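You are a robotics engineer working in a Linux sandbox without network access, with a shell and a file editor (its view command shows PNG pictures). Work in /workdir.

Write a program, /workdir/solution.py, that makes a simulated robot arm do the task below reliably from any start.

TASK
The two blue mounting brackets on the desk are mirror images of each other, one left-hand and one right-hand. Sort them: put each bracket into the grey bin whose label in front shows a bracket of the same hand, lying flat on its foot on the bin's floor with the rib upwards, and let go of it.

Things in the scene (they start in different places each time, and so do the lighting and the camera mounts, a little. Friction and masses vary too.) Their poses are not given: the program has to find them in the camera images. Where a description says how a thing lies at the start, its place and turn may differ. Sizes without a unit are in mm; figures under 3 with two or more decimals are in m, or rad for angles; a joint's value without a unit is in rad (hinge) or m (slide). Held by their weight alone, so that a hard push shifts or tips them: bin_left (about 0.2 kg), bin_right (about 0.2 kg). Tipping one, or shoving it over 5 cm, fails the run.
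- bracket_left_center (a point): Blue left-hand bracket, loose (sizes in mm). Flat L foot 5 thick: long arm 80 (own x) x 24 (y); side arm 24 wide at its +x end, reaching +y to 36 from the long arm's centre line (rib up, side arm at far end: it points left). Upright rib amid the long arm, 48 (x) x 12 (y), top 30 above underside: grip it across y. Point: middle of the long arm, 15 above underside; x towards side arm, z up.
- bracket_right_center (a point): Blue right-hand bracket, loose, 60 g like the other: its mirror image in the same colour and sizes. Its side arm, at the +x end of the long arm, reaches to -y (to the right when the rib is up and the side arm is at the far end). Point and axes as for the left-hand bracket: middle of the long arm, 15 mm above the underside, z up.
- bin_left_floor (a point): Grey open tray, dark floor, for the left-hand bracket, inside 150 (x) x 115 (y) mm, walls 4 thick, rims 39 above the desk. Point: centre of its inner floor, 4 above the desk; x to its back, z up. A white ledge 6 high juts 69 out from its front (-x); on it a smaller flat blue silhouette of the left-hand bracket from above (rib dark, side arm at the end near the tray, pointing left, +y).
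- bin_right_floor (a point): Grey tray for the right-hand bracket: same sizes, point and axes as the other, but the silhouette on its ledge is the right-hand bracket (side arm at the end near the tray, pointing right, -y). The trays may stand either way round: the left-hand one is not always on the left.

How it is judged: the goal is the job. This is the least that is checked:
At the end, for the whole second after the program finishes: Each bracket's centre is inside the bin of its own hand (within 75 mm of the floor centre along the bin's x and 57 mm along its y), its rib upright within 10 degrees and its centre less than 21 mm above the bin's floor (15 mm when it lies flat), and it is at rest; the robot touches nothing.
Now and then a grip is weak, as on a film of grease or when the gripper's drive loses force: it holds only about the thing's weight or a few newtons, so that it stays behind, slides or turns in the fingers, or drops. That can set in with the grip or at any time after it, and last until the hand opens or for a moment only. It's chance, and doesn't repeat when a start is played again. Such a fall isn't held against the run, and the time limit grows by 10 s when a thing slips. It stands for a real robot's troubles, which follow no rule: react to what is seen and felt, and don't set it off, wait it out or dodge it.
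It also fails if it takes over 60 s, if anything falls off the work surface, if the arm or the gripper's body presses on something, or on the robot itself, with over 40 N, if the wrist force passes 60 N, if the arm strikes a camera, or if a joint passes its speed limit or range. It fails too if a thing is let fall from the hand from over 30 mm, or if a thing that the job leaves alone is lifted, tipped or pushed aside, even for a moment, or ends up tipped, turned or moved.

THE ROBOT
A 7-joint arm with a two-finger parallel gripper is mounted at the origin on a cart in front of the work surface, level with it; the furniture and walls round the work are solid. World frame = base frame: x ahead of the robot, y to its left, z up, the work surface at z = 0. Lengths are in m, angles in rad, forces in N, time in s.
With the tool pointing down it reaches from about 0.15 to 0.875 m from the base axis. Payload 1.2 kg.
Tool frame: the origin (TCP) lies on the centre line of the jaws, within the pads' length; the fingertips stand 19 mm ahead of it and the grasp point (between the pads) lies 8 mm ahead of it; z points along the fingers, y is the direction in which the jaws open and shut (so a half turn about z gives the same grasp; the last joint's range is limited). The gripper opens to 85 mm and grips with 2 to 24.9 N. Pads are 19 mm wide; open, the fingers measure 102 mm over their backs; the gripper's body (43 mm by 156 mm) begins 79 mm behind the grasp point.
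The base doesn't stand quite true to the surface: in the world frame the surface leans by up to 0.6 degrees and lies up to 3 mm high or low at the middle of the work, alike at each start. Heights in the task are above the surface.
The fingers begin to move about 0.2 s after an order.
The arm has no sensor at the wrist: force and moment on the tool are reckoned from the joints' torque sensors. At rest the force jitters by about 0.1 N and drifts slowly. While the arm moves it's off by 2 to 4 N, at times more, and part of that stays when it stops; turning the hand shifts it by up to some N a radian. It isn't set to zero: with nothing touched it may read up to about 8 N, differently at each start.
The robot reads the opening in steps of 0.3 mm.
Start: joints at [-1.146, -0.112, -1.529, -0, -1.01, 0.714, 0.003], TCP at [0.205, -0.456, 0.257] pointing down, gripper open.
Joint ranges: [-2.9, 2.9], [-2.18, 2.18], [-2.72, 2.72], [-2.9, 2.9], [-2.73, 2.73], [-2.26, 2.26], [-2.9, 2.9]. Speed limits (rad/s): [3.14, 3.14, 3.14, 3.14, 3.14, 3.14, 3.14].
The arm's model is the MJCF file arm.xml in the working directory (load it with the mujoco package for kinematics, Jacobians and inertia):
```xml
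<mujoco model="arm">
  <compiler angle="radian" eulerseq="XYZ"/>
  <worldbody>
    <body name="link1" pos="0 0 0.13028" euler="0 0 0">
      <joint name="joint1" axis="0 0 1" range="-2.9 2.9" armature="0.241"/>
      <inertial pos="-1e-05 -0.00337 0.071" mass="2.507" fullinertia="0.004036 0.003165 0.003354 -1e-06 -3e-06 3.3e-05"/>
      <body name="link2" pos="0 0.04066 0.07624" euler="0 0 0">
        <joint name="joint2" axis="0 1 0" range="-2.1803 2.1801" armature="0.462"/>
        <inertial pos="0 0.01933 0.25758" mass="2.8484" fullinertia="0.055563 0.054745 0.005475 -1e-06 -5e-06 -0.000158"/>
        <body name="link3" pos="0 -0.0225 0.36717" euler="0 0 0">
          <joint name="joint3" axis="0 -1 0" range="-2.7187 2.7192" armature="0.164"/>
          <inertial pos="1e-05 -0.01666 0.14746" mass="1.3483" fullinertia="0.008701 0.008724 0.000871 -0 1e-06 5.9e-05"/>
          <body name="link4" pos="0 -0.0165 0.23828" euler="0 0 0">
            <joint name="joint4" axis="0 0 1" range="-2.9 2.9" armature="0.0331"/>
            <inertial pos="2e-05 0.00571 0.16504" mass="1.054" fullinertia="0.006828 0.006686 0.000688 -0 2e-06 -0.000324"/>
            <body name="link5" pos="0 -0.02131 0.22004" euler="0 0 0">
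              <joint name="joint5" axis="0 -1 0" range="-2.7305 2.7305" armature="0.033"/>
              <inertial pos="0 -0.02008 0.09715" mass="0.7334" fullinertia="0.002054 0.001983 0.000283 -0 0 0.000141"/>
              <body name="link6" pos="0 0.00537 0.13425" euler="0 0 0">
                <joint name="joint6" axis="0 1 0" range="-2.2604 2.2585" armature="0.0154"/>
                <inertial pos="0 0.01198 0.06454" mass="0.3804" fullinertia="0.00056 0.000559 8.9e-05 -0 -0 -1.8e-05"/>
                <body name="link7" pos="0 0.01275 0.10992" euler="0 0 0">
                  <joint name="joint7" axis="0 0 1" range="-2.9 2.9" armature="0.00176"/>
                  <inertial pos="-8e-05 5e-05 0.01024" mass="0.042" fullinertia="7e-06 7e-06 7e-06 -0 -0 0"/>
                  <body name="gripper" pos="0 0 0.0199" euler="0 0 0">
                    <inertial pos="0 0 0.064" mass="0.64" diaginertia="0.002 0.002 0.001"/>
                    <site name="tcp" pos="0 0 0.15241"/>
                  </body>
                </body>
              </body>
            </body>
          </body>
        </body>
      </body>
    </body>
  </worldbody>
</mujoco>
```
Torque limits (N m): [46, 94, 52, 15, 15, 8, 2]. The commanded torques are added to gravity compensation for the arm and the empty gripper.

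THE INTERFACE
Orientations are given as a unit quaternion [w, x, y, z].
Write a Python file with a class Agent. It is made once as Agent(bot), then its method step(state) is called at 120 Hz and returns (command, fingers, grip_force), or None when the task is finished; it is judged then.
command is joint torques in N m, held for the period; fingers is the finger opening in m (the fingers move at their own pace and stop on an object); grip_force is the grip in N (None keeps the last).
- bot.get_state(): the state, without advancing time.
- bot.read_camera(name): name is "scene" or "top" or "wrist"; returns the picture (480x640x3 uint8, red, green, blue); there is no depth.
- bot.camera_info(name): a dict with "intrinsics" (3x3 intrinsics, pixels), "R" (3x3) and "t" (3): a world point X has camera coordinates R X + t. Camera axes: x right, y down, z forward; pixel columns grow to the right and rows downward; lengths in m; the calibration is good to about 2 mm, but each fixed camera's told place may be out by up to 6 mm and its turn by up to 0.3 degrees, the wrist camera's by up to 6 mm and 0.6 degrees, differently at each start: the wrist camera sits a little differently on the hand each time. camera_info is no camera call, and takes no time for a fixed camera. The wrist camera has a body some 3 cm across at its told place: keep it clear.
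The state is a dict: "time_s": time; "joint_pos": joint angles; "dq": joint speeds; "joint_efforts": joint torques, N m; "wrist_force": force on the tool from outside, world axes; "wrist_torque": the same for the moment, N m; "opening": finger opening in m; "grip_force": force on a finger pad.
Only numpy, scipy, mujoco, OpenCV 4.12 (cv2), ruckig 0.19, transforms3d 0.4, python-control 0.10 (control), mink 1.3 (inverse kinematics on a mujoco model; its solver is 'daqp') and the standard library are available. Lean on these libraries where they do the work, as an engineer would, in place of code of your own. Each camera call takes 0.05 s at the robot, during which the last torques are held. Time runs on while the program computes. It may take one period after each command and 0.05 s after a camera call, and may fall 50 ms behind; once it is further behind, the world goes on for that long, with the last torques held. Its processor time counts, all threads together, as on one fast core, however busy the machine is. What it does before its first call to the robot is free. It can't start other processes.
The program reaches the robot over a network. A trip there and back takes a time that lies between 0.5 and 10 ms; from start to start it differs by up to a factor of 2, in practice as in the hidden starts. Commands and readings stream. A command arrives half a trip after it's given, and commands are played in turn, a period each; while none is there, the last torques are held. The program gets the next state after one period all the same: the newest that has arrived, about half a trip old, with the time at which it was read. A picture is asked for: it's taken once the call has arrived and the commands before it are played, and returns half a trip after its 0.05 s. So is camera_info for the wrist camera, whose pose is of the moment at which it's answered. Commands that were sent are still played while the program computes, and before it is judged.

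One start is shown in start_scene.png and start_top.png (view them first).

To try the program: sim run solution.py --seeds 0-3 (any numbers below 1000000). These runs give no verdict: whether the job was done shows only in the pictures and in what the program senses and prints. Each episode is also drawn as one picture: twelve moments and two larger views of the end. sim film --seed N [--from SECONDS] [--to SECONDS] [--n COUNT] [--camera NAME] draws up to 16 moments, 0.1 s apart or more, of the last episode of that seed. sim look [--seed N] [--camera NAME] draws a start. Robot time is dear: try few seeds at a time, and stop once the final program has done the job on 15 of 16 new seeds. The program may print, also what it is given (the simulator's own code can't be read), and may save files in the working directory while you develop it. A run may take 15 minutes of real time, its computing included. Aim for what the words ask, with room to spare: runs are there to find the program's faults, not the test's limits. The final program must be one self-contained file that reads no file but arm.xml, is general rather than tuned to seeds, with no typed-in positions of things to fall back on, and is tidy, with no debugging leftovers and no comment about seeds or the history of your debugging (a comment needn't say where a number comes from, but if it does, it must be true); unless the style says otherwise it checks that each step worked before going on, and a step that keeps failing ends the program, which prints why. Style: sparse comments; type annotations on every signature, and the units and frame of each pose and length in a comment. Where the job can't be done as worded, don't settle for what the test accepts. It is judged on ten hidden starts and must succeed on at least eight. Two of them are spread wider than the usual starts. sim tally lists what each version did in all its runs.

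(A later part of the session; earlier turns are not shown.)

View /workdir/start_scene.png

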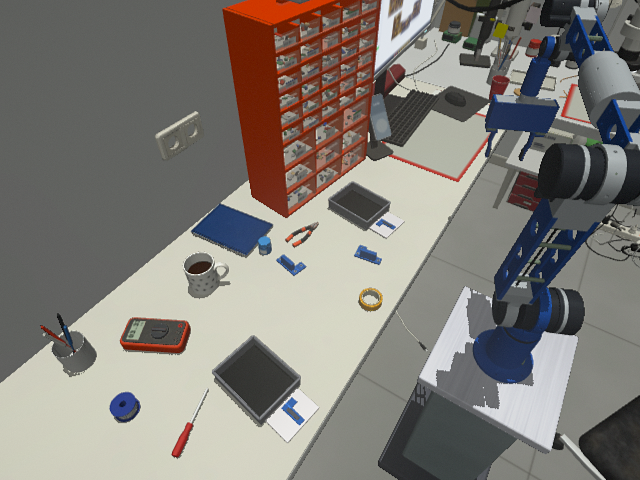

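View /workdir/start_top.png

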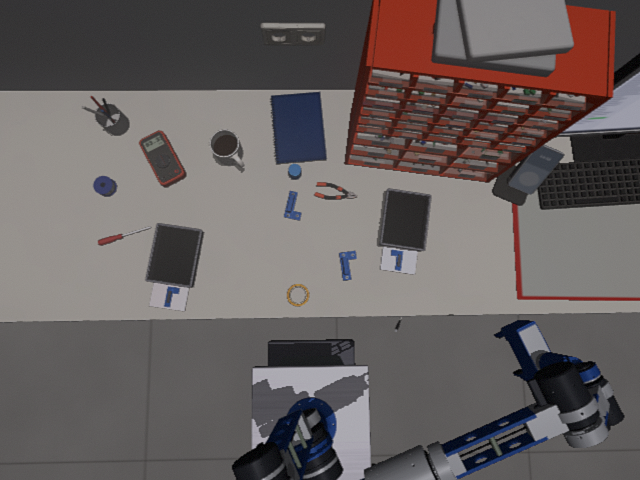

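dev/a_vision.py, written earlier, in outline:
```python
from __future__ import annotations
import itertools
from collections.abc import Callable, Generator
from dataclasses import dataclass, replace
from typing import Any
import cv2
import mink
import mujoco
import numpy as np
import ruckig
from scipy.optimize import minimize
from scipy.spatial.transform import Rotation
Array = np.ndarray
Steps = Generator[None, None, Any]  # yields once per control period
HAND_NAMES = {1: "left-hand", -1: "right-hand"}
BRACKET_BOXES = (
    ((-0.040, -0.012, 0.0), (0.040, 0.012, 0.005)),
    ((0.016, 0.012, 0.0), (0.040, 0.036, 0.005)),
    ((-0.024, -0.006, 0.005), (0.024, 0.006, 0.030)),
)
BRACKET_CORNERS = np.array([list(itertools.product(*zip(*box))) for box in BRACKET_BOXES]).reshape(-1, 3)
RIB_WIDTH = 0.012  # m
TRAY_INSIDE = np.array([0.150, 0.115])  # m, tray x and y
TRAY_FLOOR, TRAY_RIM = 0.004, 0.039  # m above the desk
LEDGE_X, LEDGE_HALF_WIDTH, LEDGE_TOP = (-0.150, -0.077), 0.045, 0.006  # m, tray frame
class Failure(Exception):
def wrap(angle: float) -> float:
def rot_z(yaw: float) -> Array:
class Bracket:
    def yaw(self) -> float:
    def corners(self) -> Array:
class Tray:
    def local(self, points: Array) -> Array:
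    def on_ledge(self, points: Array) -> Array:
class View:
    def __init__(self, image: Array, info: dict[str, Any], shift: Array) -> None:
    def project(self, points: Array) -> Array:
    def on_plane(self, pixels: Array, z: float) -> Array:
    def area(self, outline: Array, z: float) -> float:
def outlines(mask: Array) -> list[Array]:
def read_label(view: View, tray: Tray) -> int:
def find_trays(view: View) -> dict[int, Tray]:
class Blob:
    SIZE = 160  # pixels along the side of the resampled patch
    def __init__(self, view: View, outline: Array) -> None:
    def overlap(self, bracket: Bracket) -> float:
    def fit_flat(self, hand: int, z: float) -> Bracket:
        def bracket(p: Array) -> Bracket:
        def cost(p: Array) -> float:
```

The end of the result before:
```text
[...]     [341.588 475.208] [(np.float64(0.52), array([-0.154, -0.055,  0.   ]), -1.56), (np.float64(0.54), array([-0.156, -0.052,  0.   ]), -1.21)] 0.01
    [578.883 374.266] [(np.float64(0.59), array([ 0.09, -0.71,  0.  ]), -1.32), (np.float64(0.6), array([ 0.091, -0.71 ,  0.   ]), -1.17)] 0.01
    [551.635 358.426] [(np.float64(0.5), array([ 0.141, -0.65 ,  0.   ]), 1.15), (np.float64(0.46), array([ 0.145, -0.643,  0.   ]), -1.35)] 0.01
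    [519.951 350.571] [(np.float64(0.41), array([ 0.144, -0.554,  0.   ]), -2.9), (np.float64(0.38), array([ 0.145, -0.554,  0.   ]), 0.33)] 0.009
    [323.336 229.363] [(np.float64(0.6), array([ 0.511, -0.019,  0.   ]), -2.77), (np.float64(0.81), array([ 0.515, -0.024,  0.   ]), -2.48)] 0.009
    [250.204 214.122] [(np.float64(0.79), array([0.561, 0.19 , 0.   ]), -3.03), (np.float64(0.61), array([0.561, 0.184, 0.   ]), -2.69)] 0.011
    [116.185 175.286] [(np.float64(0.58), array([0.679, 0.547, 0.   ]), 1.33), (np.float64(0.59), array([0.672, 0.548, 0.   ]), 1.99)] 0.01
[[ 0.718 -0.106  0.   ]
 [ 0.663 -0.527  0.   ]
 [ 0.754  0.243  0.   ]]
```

```bash
cd /workdir; cat > dev/b_arm.py <<'E'


DT = 1 / 120  # s
POINTING_DOWN = np.diag([-1.0, 1.0, -1.0])  # tool frame to world at yaw 0: the camera is on the +x side


def tool_rotation(pose: Array) -> Array:
    """Tool frame to world, for a pose [x, y, z (m, TCP), yaw, lean about x, lean about y (rad)], world."""
    return Rotation.from_rotvec([pose[4], pose[5], 0.0]).as_matrix() @ rot_z(pose[3]) @ POINTING_DOWN


class Arm:
    """Follows straight tool paths with computed torques. Poses are as for `tool_rotation`."""

    STIFFNESS = np.array([400.0, 400, 400, 500, 500, 600, 900])  # 1/s^2
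    DAMPING = np.array([30.0, 30, 30, 30, 30, 32, 36])  # 1/s
    INTEGRAL_RATE = 5.0  # 1/s
    INTEGRAL_LIMIT = np.array([5.0, 8, 6, 2, 2, 1.2, 0.4])  # N m
    TORQUE_LIMIT = np.array([46.0, 94, 52, 15, 15, 8, 2])  # N m

    def __init__(self) -> None:
        self.model = mujoco.MjModel.from_xml_path("arm.xml")
        self.model.opt.gravity[:] = 0  # the robot compensates it
        self.data = mujoco.MjData(self.model)
        self.reference = mink.Configuration(self.model)
        self.tool_task = mink.FrameTask("tcp", "site", position_cost=1.0, orientation_cost=0.3)
        self.posture_task = mink.PostureTask(self.model, cost=np.array([0, 0, 0, 1, 1, 0, 0]) * 0.002, gain=0.02)
        self.limits = [mink.ConfigurationLimit(self.model, min_distance_from_limits=0.08)]
        self.integral = np.zeros(7)  # N m
        self.dq_ref = np.zeros(7)  # rad/s
        self.force = np.zeros(3)  # N, world, smoothed
        self.fingers = 0.085  # m, ordered opening

    def start(self, state: dict[str, Any]) -> None:
        self.sense(state)
        self.reference.update(state["joint_pos"])
        self.posture_task.set_target(np.array(state["joint_pos"]))
        self.force = np.array(state["wrist_force"])
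        yaw = np.arctan2(-self.rotation[1, 0], -self.rotation[0, 0])
        lean = Rotation.from_matrix(self.rotation @ (rot_z(yaw) @ POINTING_DOWN).T).as_rotvec()
        self.pose = np.array([*self.position, yaw, *lean[:2]])
        self.velocity, self.acceleration = np.zeros(6), np.zeros(6)

    def sense(self, state: dict[str, Any]) -> None:
        self.state = state
        self.data.qpos[:], self.data.qvel[:] = state["joint_pos"], state["dq"]
        mujoco.mj_forward(self.model, self.data)
        self.position = self.data.site_xpos[0].copy()  # m, world: measured TCP
        self.rotation = self.data.site_xmat[0].reshape(3, 3).copy()  # tool frame to world
        self.force += 0.2 * (state["wrist_force"] - self.force)

    def torques(self) -> Array:
        self.tool_task.set_target(
            mink.SE3.from_rotation_and_translation(mink.SO3.from_matrix(tool_rotation(self.pose)), self.pose[:3]))
        dq = mink.solve_ik(self.reference, [self.tool_task, self.posture_task], DT, "daqp", 1e-6, limits=self.limits)
        dq /= max(1.0, np.abs(dq).max() / 2.4)
        ddq = np.clip((dq - self.dq_ref) / DT, -15, 15)
        error = self.reference.q - self.data.qpos
        self.reference.integrate_inplace(dq, DT)
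        self.dq_ref = dq

        spring, rest = np.zeros(7), np.zeros(7)
        mujoco.mj_mulM(self.model, self.data, spring, self.STIFFNESS * error)
        mujoco.mj_mulM(self.model, self.data, rest, ddq + self.DAMPING * (dq - self.data.qvel))
        self.integral = np.clip(self.integral + self.INTEGRAL_RATE * DT * spring, -self.INTEGRAL_LIMIT, self.INTEGRAL_LIMIT)
        return np.clip(spring + rest + self.integral + self.data.qfrc_bias, -self.TORQUE_LIMIT, self.TORQUE_LIMIT)

    def wait(self, seconds: float) -> Steps:
        for _ in range(round(seconds / DT)):
            yield

    def move(self, goal: Array, speed: float = 0.35, until: Callable[[], bool] | None = None) -> Steps:
        """Goes to the pose at up to `speed` (m/s). Brakes and returns True as soon as `until` holds."""
        plan = ruckig.InputParameter(6)
        plan.current_position, plan.target_position = self.pose, goal
        plan.max_velocity = [speed] * 3 + [1.5, 0.8, 0.8]
        plan.max_acceleration = [0.9] * 3 + [4.0, 2.0, 2.0]
        plan.max_jerk = [6.0] * 3 + [25.0, 12.0, 12.0]
        plan.synchronization = ruckig.Synchronization.Phase
        generator, output = ruckig.Ruckig(6, DT), ruckig.OutputParameter(6)
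        stopped = False
        while True:
            if not stopped and until is not None and until():
                stopped = True
                plan.control_interface = ruckig.ControlInterface.Velocity
                plan.synchronization = ruckig.Synchronization.No
                plan.max_acceleration = [2 * a for a in plan.max_acceleration]
                plan.max_jerk = [4 * j for j in plan.max_jerk]
            result = generator.update(plan, output)
            self.pose = np.array(output.new_position)
            output.pass_to_input(plan)
            yield
            if result != ruckig.Result.Working:
                return stopped

    def settle(self, tolerance: float = 0.001, timeout: float = 0.8) -> Steps:
        """Waits until the TCP is still and within `tolerance` (m) of its pose."""
        for _ in range(round(timeout / DT)):
            yield
            if np.linalg.norm(self.position - self.pose[:3]) < tolerance and np.abs(self.data.qvel).max() < 0.015:
                return
E
cat > dev/c_task.py <<'E'


class Agent:
    def __init__(self, bot):
        self.bot=bot; self.arm=Arm(); self.arm.start(bot.get_state()); self.script=self.run()
    def step(self,state):
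        self.arm.sense(state)
        try: next(self.script)
        except StopIteration: return None
        return self.arm.torques(), self.arm.fingers, 20.0
    def look(self,name):
        info=self.bot.camera_info(name)
        return View(self.bot.read_camera(name),info,np.zeros(3))
    def run(self):
        arm=self.arm
        yield from arm.wait(0.3)
        v=self.look('top'); trays=find_trays(v); bl=blobs(v)
        B={h:max((b.fit_flat(h,0) for b in bl),key=lambda b:b.match) for h in (1,-1)}
        print(trays,B)
        yield from arm.wait(0.1)
        for h,b in B.items():
            az=np.arctan2(b.position[1],b.position[0]); yaw=az+wrap(2*(b.yaw-az))/2
            for dy in ([-np.sign(yaw-az)*1.5,0] if h==1 else [0]):
                yield from arm.move(np.array([*b.position[:2],0.15,yaw+dy,0,0])); yield from arm.settle()
                v=self.look('wrist')
                w=max((x.fit_flat(h,0) for x in blobs(v)),key=lambda b:b.match); print(w.position,w.yaw,w.match)
                yield from arm.wait(0.1)
            yaw=yaw+wrap(2*(w.yaw-yaw))/2
            arm.fingers=0.042
            yield from arm.move(np.array([*w.position[:2],0.07,yaw,0,0])); yield from arm.settle()
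            self.look('wrist')
            yield from arm.move(np.array([*w.position[:2],0.032,yaw,0,0]),0.08); yield from arm.settle()
            arm.fingers=0; yield from arm.wait(1.0); self.look('wrist')
            yield from arm.move(np.array([*w.position[:2],0.097,yaw,0,0]),0.15); yield from arm.settle(); self.look('wrist')
            t=trays[h]; p=t.centre+rot_z(t.yaw)@[-0.01,0,0]
            yield from arm.move(np.array([*p[:2],0.097,t.yaw,0,0])); yield from arm.settle(); self.look('wrist')
            yield from arm.move(np.array([*p[:2],0.055,t.yaw,0,0]),0.1)
            yield from arm.wait(0.2); f0=arm.force[2]
            r=yield from arm.move(np.array([*p[:2],0.028,t.yaw,0,0]),0.02,lambda:arm.force[2]-f0>6); print(r,arm.position,arm.pose)
            arm.fingers=0.036; yield from arm.wait(0.7)
            yield from arm.move(np.array([*p[:2],0.15,t.yaw,0,0]),0.2); arm.fingers=0.085; yield from arm.wait(0.7); self.look('wrist'); self.look('scene'); self.look('top')
E
cat > dev/z_log.py <<'E'

import pickle, time as _time, os as _os
np.set_printoptions(precision=4,suppress=True,linewidth=160)
_Base=Agent
class _Bot:
    def __init__(s,b): s.b=b; s.pics=[]; s.info={}; s.t=0
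    def get_state(s): return s.b.get_state()
    def camera_info(s,n): s.info[n]=s.b.camera_info(n); return s.info[n]
    def read_camera(s,n):
        i=s.b.read_camera(n); s.pics.append((s.t,n,i,s.info.get(n),s.ag.arm.position,s.ag.arm.rotation)); return i
class Agent(_Base):
    def __init__(s,bot):
        s._b=_Bot(bot); s._b.ag=s; s._log=[]; super().__init__(s._b)
    def step(s,st):
        s._b.t=st['time_s']; t=_time.process_time()
        try: r=super().step(st)
        except Exception:
            import traceback; print(traceback.format_exc()); r=None
        a=s.arm
        if r is not None: s._log.append(np.r_[st['time_s'],st['joint_pos'],a.reference.q,st['dq'],r[0],a.position,a.pose[:3],st['wrist_force'],st['opening'],st['grip_force'],_time.process_time()-t,a.integral,st['joint_efforts'],a.dq_ref])
        if r is None or st['time_s']>75:
            n=len([f for f in _os.listdir('logs') if f.endswith('pkl')])
            pickle.dump((np.array(s._log),s._b.pics),open(f'logs/{n}.pkl','wb')); print('log',n); return None
        return r
E
cat > dev/plot.py <<'E'
import sys,pickle,numpy as np,cv2
L,P=pickle.load(open(f'logs/{sys.argv[1]}.pkl','rb'))
t0,t1=(float(sys.argv[2]),float(sys.argv[3])) if len(sys.argv)>2 else (0,L[-1,0])
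print('cpu',np.median(L[:,40]),np.sort(L[:,40])[-8:])
L=L[(L[:,0]>=t0)&(L[:,0]<=t1)]
col=[(0,0,255),(0,160,0),(255,0,0),(0,170,200),(200,0,200),(200,170,0),(0,0,0)]
def pl(Y,name):
    W,H=1800,220; im=np.full((H,W,3),255,np.uint8); Y=Y.reshape(len(L),-1); lo,hi=Y.min(),Y.max()+1e-9
    for s in range(int(t0),int(t1)+1):
        x=int((s-t0)/(t1-t0)*W); cv2.line(im,(x,0),(x,H),(225,)*3); cv2.putText(im,str(s),(x,H-3),0,.4,(0,0,0))
    y=int(H-10+lo/(hi-lo)*(H-20)); cv2.line(im,(0,y),(W,y),(200,)*3)
    for k in range(Y.shape[1]): cv2.polylines(im,[np.c_[(L[:,0]-t0)/(t1-t0)*W,H-10-(Y[:,k]-lo)/(hi-lo)*(H-20)].astype(np.int32)],False,col[k])
    cv2.putText(im,f'{name} [{lo:.4g},{hi:.4g}]',(5,15),0,.6,(0,0,0)); im[-1]=0; return im
cv2.imwrite('p.png',np.vstack([pl(L[:,29:32],'pos'),pl(1e3*(L[:,29:32]-L[:,32:35]),'err mm'),pl(L[:,8:15]-L[:,1:8]-L[:,55:62]/120,'qerr'),pl(L[:,15:22],'dq'),pl(L[:,41:48],'int'),pl(L[:,35:38],'F'),pl(np.c_[L[:,38]*1e3,L[:,39]],'open,grip')]))
I=[cv2.putText(p[2][:,:,::-1].copy(),f'{p[0]:.1f}',(5,25),0,.8,(0,0,255),2) for p in P if t0<=p[0]<=t1]
while len(I)%4: I.append(I[0]*0)
cv2.imwrite('m.png',cv2.resize(np.vstack([np.hstack(I[i:i+4]) for i in range(0,len(I),4)]),None,fx=.75,fy=.75,interpolation=cv2.INTER_AREA))
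E
mkdir -p logs; cat dev/a_vision.py dev/b_arm.py dev/c_task.py dev/z_log.py > trial.py; sim run trial.py --seeds 1; python dev/plot.py 0
```

```text
seed 1: ran (29.94 s, 0.06 s of it while the program computed)
  peaks (forces smoothed over 0.04 s; joint_speed as a share of its limit): {'wrist_N': 15.08, 'joint_speed': 0.68}
  printed:
    {-1: Tray(centre=array([0.4613, 0.2678, 0.    ]), yaw=np.float64(-0.036504082219771306)), 1: Tray(centre=array([ 0.5437, -0.2301,  0.    ]), yaw=np.float64(0.17564740818136082))} {1: Bracket(hand=1, position=array([ 0.5951, -0.0286,  0.    ]), rotation=array([[ 0.3891,  0.9212,  0.    ],
           [-0.9212,  0.3891,  0.    ],
           [ 0.    ,  0.    ,  1.    ]]), match=np.float64(0.8051950863309297)), -1: Bracket(hand=-1, position=array([ 0.4197, -0.1148,  0.    ]), rotation=array([[-0.9105,  0.4134,  0.    ],
           [-0.4134, -0.9105,  0.    ],
           [ 0.    ,  0.    ,  1.    ]]), match=np.float64(0.8251689934953447))}
    [ 0.5965 -0.0322  0.    ] -1.1449179020686266 0.8652930937772869
    [ 0.6018 -0.0318  0.    ] -1.1792137165342658 0.8948772751296733
    True [ 0.5343 -0.2319  0.0364] [ 0.5339 -0.2318  0.0326  0.1756  0.     -0.    ]
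    [ 0.4208 -0.1205  0.    ] -2.7148648618090383 0.8913130527117834
    True [0.451  0.2697 0.0335] [ 0.4513  0.2682  0.0307 -0.0365  0.     -0.    ]
    log 0
seed 1 drawn, picture: /workdir/pics/film_2_1.png
1 run
cpu 0.0 [0.00831735 0.01052947 0.01118399 0.01854558 0.01866186 0.01872312
 0.02239707 0.14139988]
```

View /workdir/m.png

View /workdir/p.png

View /workdir/pics/film_2_1.png

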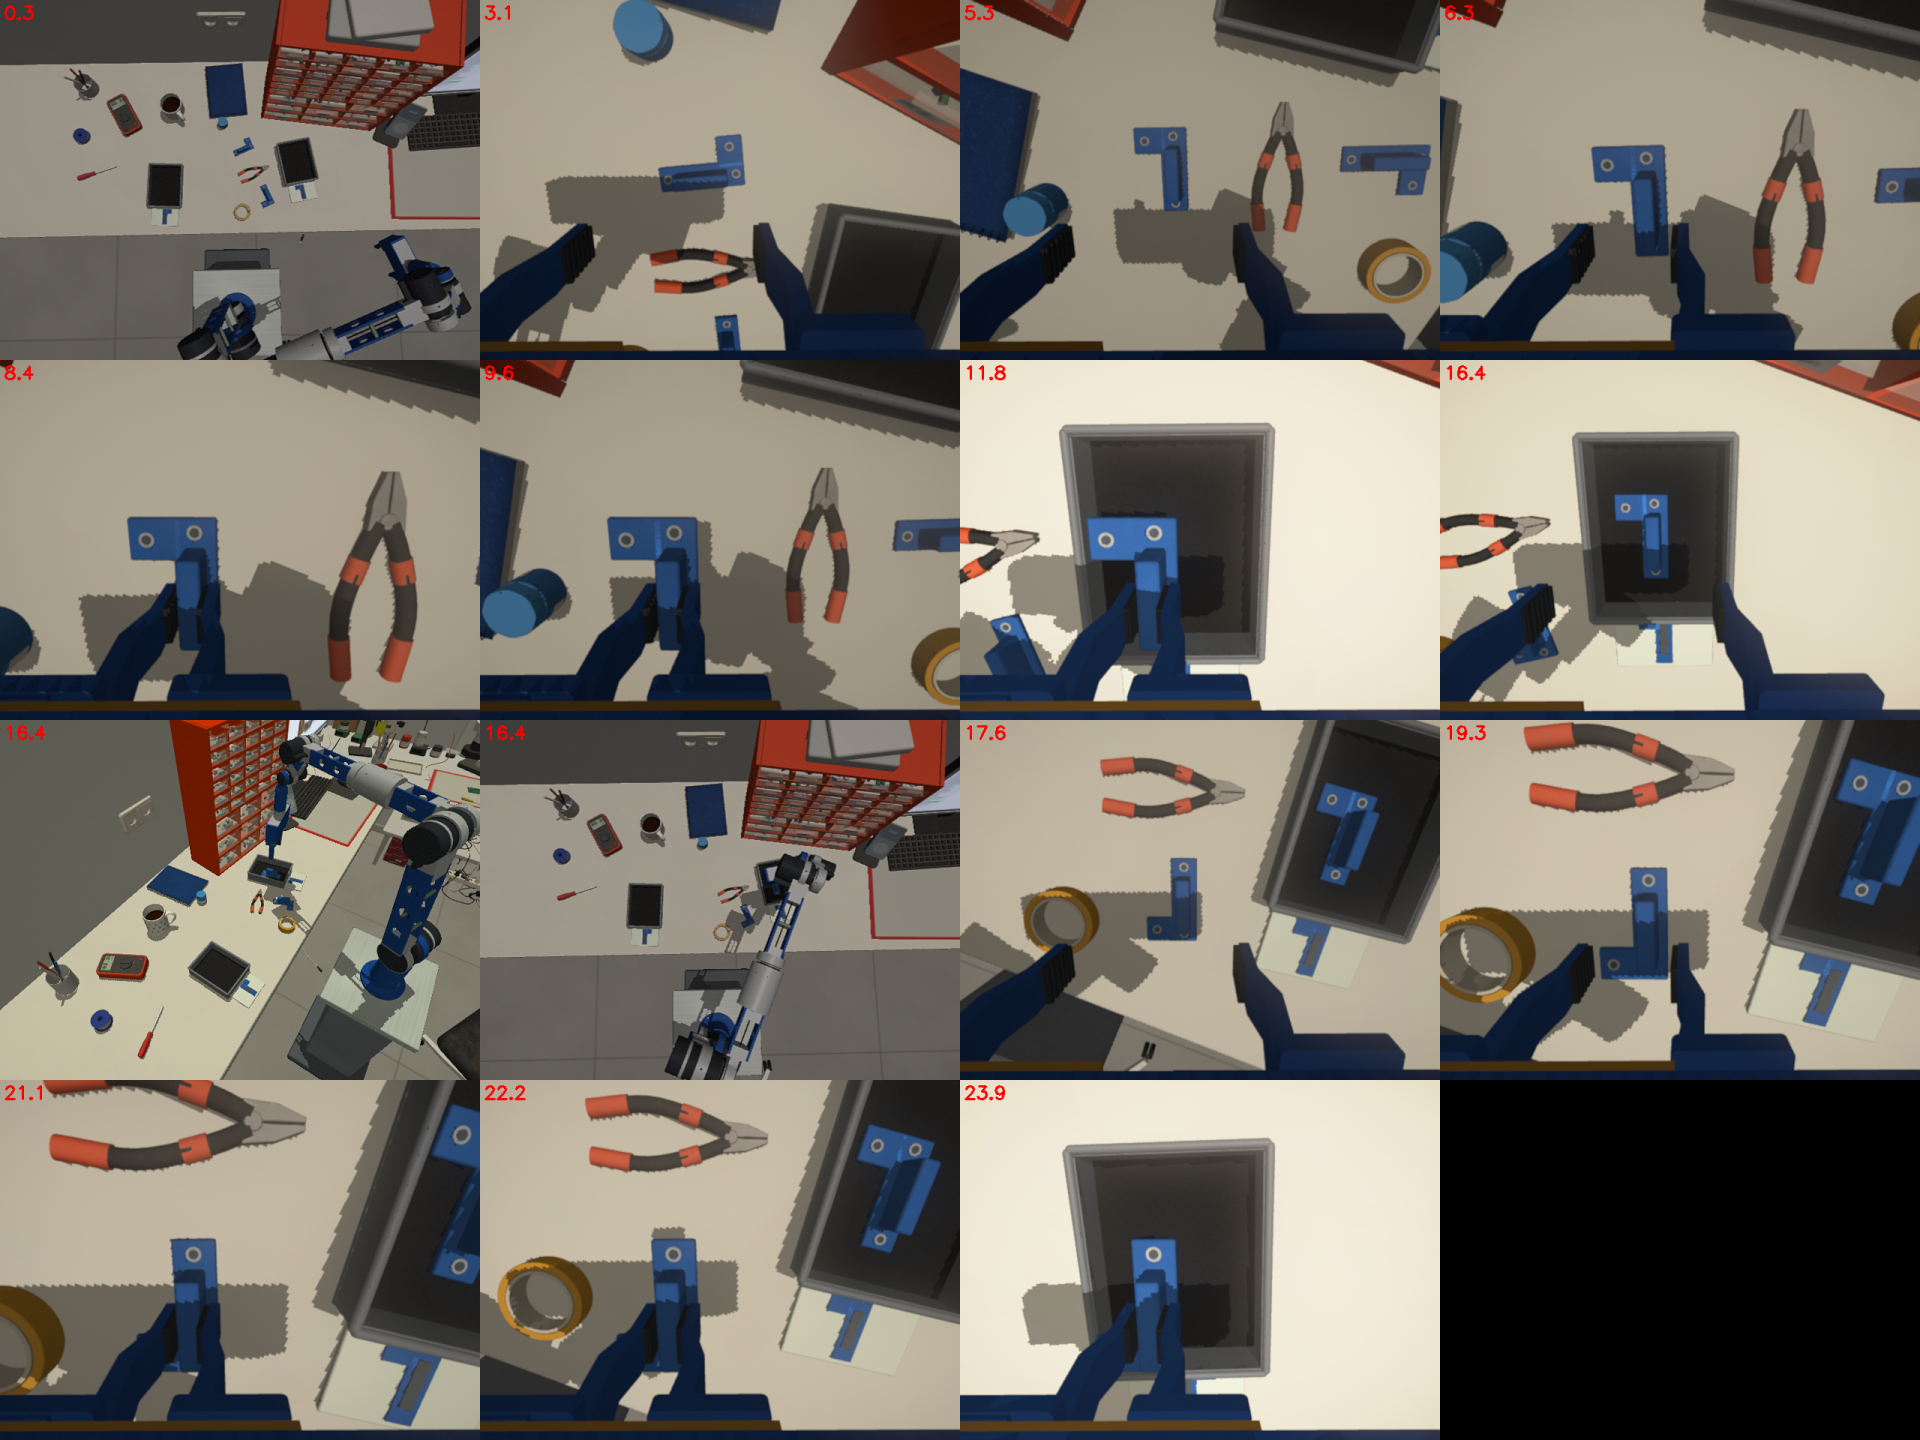

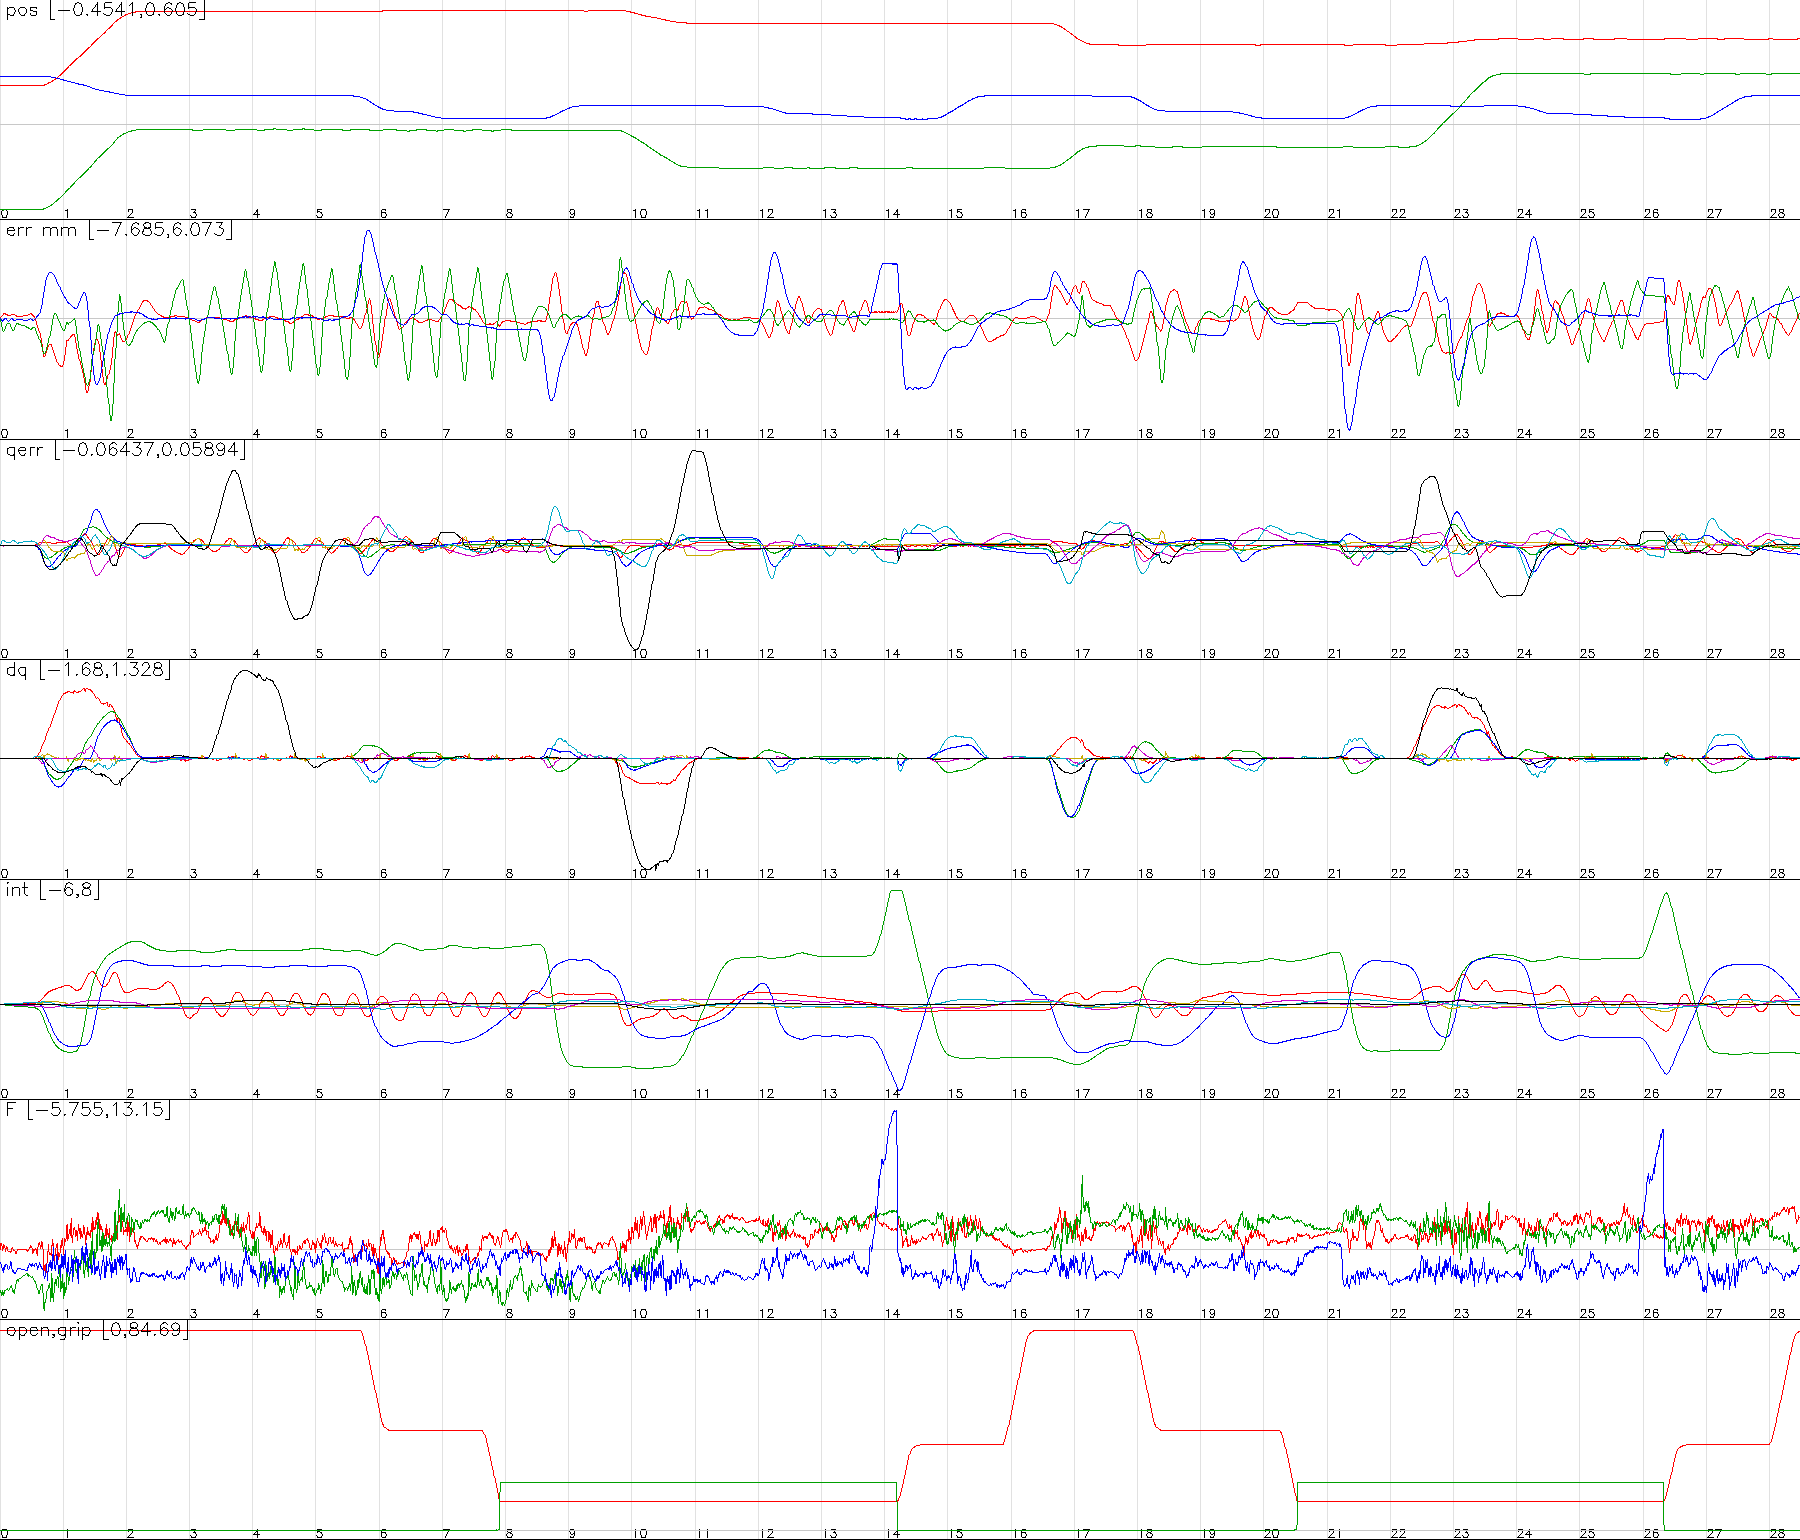

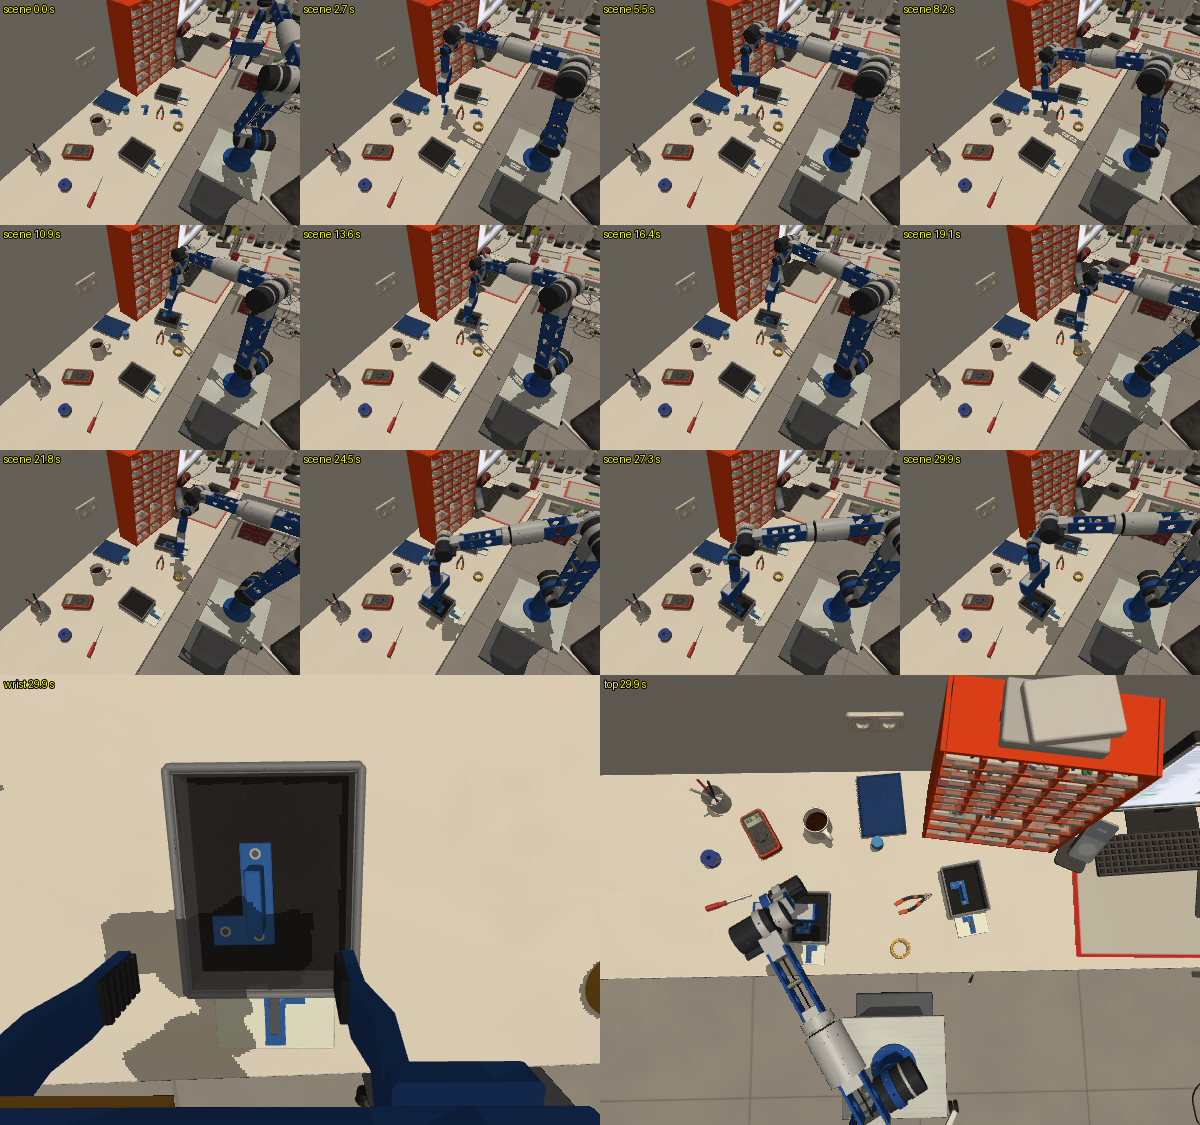

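```bash
cd /workdir; cat > dev/an.py <<'E'
import sys,pickle,numpy as np,cv2,mujoco
sys.path.insert(0,'dev'); from a_vision import *
np.set_printoptions(precision=4,suppress=True,linewidth=170)
L,P=pickle.load(open('logs/0.pkl','rb'))
i=np.searchsorted(L[:,0],6.6)
for r in L[i:i+70:2]: print(f'{r[0]:.3f} e {1e3*(r[1]-r[8]):.2f} dq {r[15]:.4f} tau {r[22]:.2f} int {r[41]:.2f} eff {r[48]:.2f}  q4e {1e3*(r[4]-r[11]):.2f}')
m=mujoco.MjModel.from_xml_path('arm.xml'); m.opt.gravity[:]=0; d=mujoco.MjData(m)
from scipy.signal import savgol_filter
acc=savgol_filter(L[:,15:22],11,2,deriv=1,delta=1/120,axis=0); T=[]
for r,a in zip(L,acc):
    d.qpos[:]=r[1:8]; d.qvel[:]=r[15:22]; d.qacc[:]=a; mujoco.mj_inverse(m,d); T.append(r[22:29]-d.qfrc_inverse)
T=np.array(T); M=np.zeros((7,7)); mujoco.mj_forward(m,d)
for j in range(7):
    v=L[:,15+j]; k=np.abs(v)>0.03
    A=np.c_[np.sign(v[k]),v[k],np.ones(k.sum())]; x=np.linalg.lstsq(A,T[k,j],rcond=None)[0]; print(j+1,k.sum(),x,np.std(A@x-T[k,j]))
def tri(obs):
    A=np.zeros((3,3));b=np.zeros(3)
    for k,px in obs:
        v=View(P[k][2],P[k][3],np.zeros(3)); u=v.on_plane(np.array(px,float),0)[0]-v.origin; u/=np.linalg.norm(u); Q=np.eye(3)-np.outer(u,u); A+=Q;b+=Q@v.origin
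    return np.linalg.solve(A,b)
print('bottle',tri([(1,((639-480)/.75,26/.75)),(2,((1025-960)/.75,215/.75)),(5,((510-480)/.75,(613-360)/.75))]))
cv2.imwrite('m.png',np.hstack([cv2.resize(P[8][2][180:340,140:340,::-1],None,fx=4,fy=4),cv2.resize(P[0][2][80:240,180:380,::-1],None,fx=4,fy=4)]))
pickle.dump(0,open('/dev/null','wb'))
E
python dev/an.py
```

View /workdir/m.png

```text
6.600 e 1.48 dq -0.0017 tau -0.27 int 0.63 eff 1.99  q4e 1.95
6.617 e 2.37 dq -0.0012 tau -0.76 int 0.52 eff 1.50  q4e 1.73
6.633 e 3.17 dq -0.0064 tau -1.21 int 0.38 eff 1.08  q4e 1.89
6.650 e 3.99 dq -0.0130 tau -1.48 int 0.20 eff 0.55  q4e 1.72
6.667 e 4.42 dq -0.0009 tau -2.46 int -0.00 eff -0.60  q4e 2.09
6.683 e 4.35 dq 0.0008 tau -2.72 int -0.21 eff -0.79  q4e 2.35
6.700 e 3.96 dq -0.0188 tau -1.68 int -0.40 eff 0.06  q4e 1.48
6.717 e 3.29 dq -0.0318 tau -0.94 int -0.56 eff 1.01  q4e 0.87
6.733 e 2.53 dq -0.0307 tau -0.74 int -0.68 eff 1.15  q4e 0.42
6.750 e 1.69 dq -0.0246 tau -0.69 int -0.76 eff 1.31  q4e 0.30
6.767 e 0.82 dq -0.0158 tau -0.66 int -0.81 eff 1.39  q4e 0.27
6.783 e -0.11 dq -0.0085 tau -0.46 int -0.82 eff 0.88  q4e 0.29
6.800 e -1.02 dq 0.0009 tau -0.34 int -0.79 eff 1.30  q4e 0.27
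6.817 e -1.98 dq -0.0013 tau 0.32 int -0.71 eff 1.21  q4e 0.29
6.833 e -2.93 dq -0.0009 tau 0.94 int -0.60 eff 1.64  q4e 0.29
6.850 e -3.92 dq 0.0150 tau 0.97 int -0.44 eff 1.84  q4e 0.28
6.867 e -4.61 dq -0.0011 tau 2.22 int -0.25 eff 3.13  q4e -0.27
6.883 e -4.43 dq -0.0017 tau 2.56 int -0.04 eff 3.98  q4e -2.24
6.900 e -3.77 dq 0.0320 tau 1.34 int 0.16 eff 3.02  q4e -4.57
6.917 e -3.24 dq 0.0317 tau 1.32 int 0.35 eff 3.11  q4e -5.29
6.933 e -2.89 dq 0.0214 tau 1.62 int 0.52 eff 3.56  q4e -4.21
6.950 e -2.52 dq 0.0198 tau 1.42 int 0.65 eff 3.33  q4e -2.17
6.967 e -2.16 dq 0.0181 tau 0.96 int 0.75 eff 3.43  q4e 0.79
6.983 e -1.34 dq 0.0147 tau 0.53 int 0.80 eff 2.70  q4e 1.71
7.000 e -0.29 dq 0.0118 tau 0.38 int 0.82 eff 2.94  q4e 1.19
7.017 e 0.52 dq 0.0038 tau 0.22 int 0.79 eff 3.24  q4e 1.65
7.033 e 1.42 dq -0.0007 tau -0.15 int 0.72 eff 2.73  q4e 1.57
7.050 e 2.30 dq 0.0011 tau -0.71 int 0.62 eff 2.37  q4e 1.25
7.067 e 3.05 dq -0.0002 tau -1.26 int 0.48 eff 2.20  q4e 1.45
7.083 e 3.82 dq -0.0160 tau -1.18 int 0.31 eff 2.06  q4e 1.31
7.100 e 4.48 dq -0.0007 tau -2.33 int 0.11 eff 0.96  q4e 1.27
7.117 e 4.60 dq 0.0003 tau -2.73 int -0.11 eff 0.18  q4e 1.90
7.133 e 4.36 dq -0.0050 tau -2.56 int -0.32 eff 0.21  q4e 1.46
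7.150 e 3.83 dq -0.0269 tau -1.35 int -0.50 eff 1.05  q4e 0.73
7.167 e 3.12 dq -0.0363 tau -0.80 int -0.65 eff 1.28  q4e 0.28
1 726 [0.858  1.1396 0.0267] 0.6457233549629127
2 1199 [ 3.5085  0.9526 -0.1688] 0.5301005874956777
3 1073 [2.6133 1.398  0.1423] 0.2785234248435935
4 183 [ 0.3189 -3.8362  0.026 ] 0.15488155562821176
5 420 [0.301  0.7459 0.02  ] 0.06141833283691767
6 1181 [0.1894 0.6284 0.0027] 0.039472580397218675
7 922 [ 0.0332  0.2251 -0.0001] 0.00888077950945939
bottle [0.6995 0.0401 0.048 ]
```

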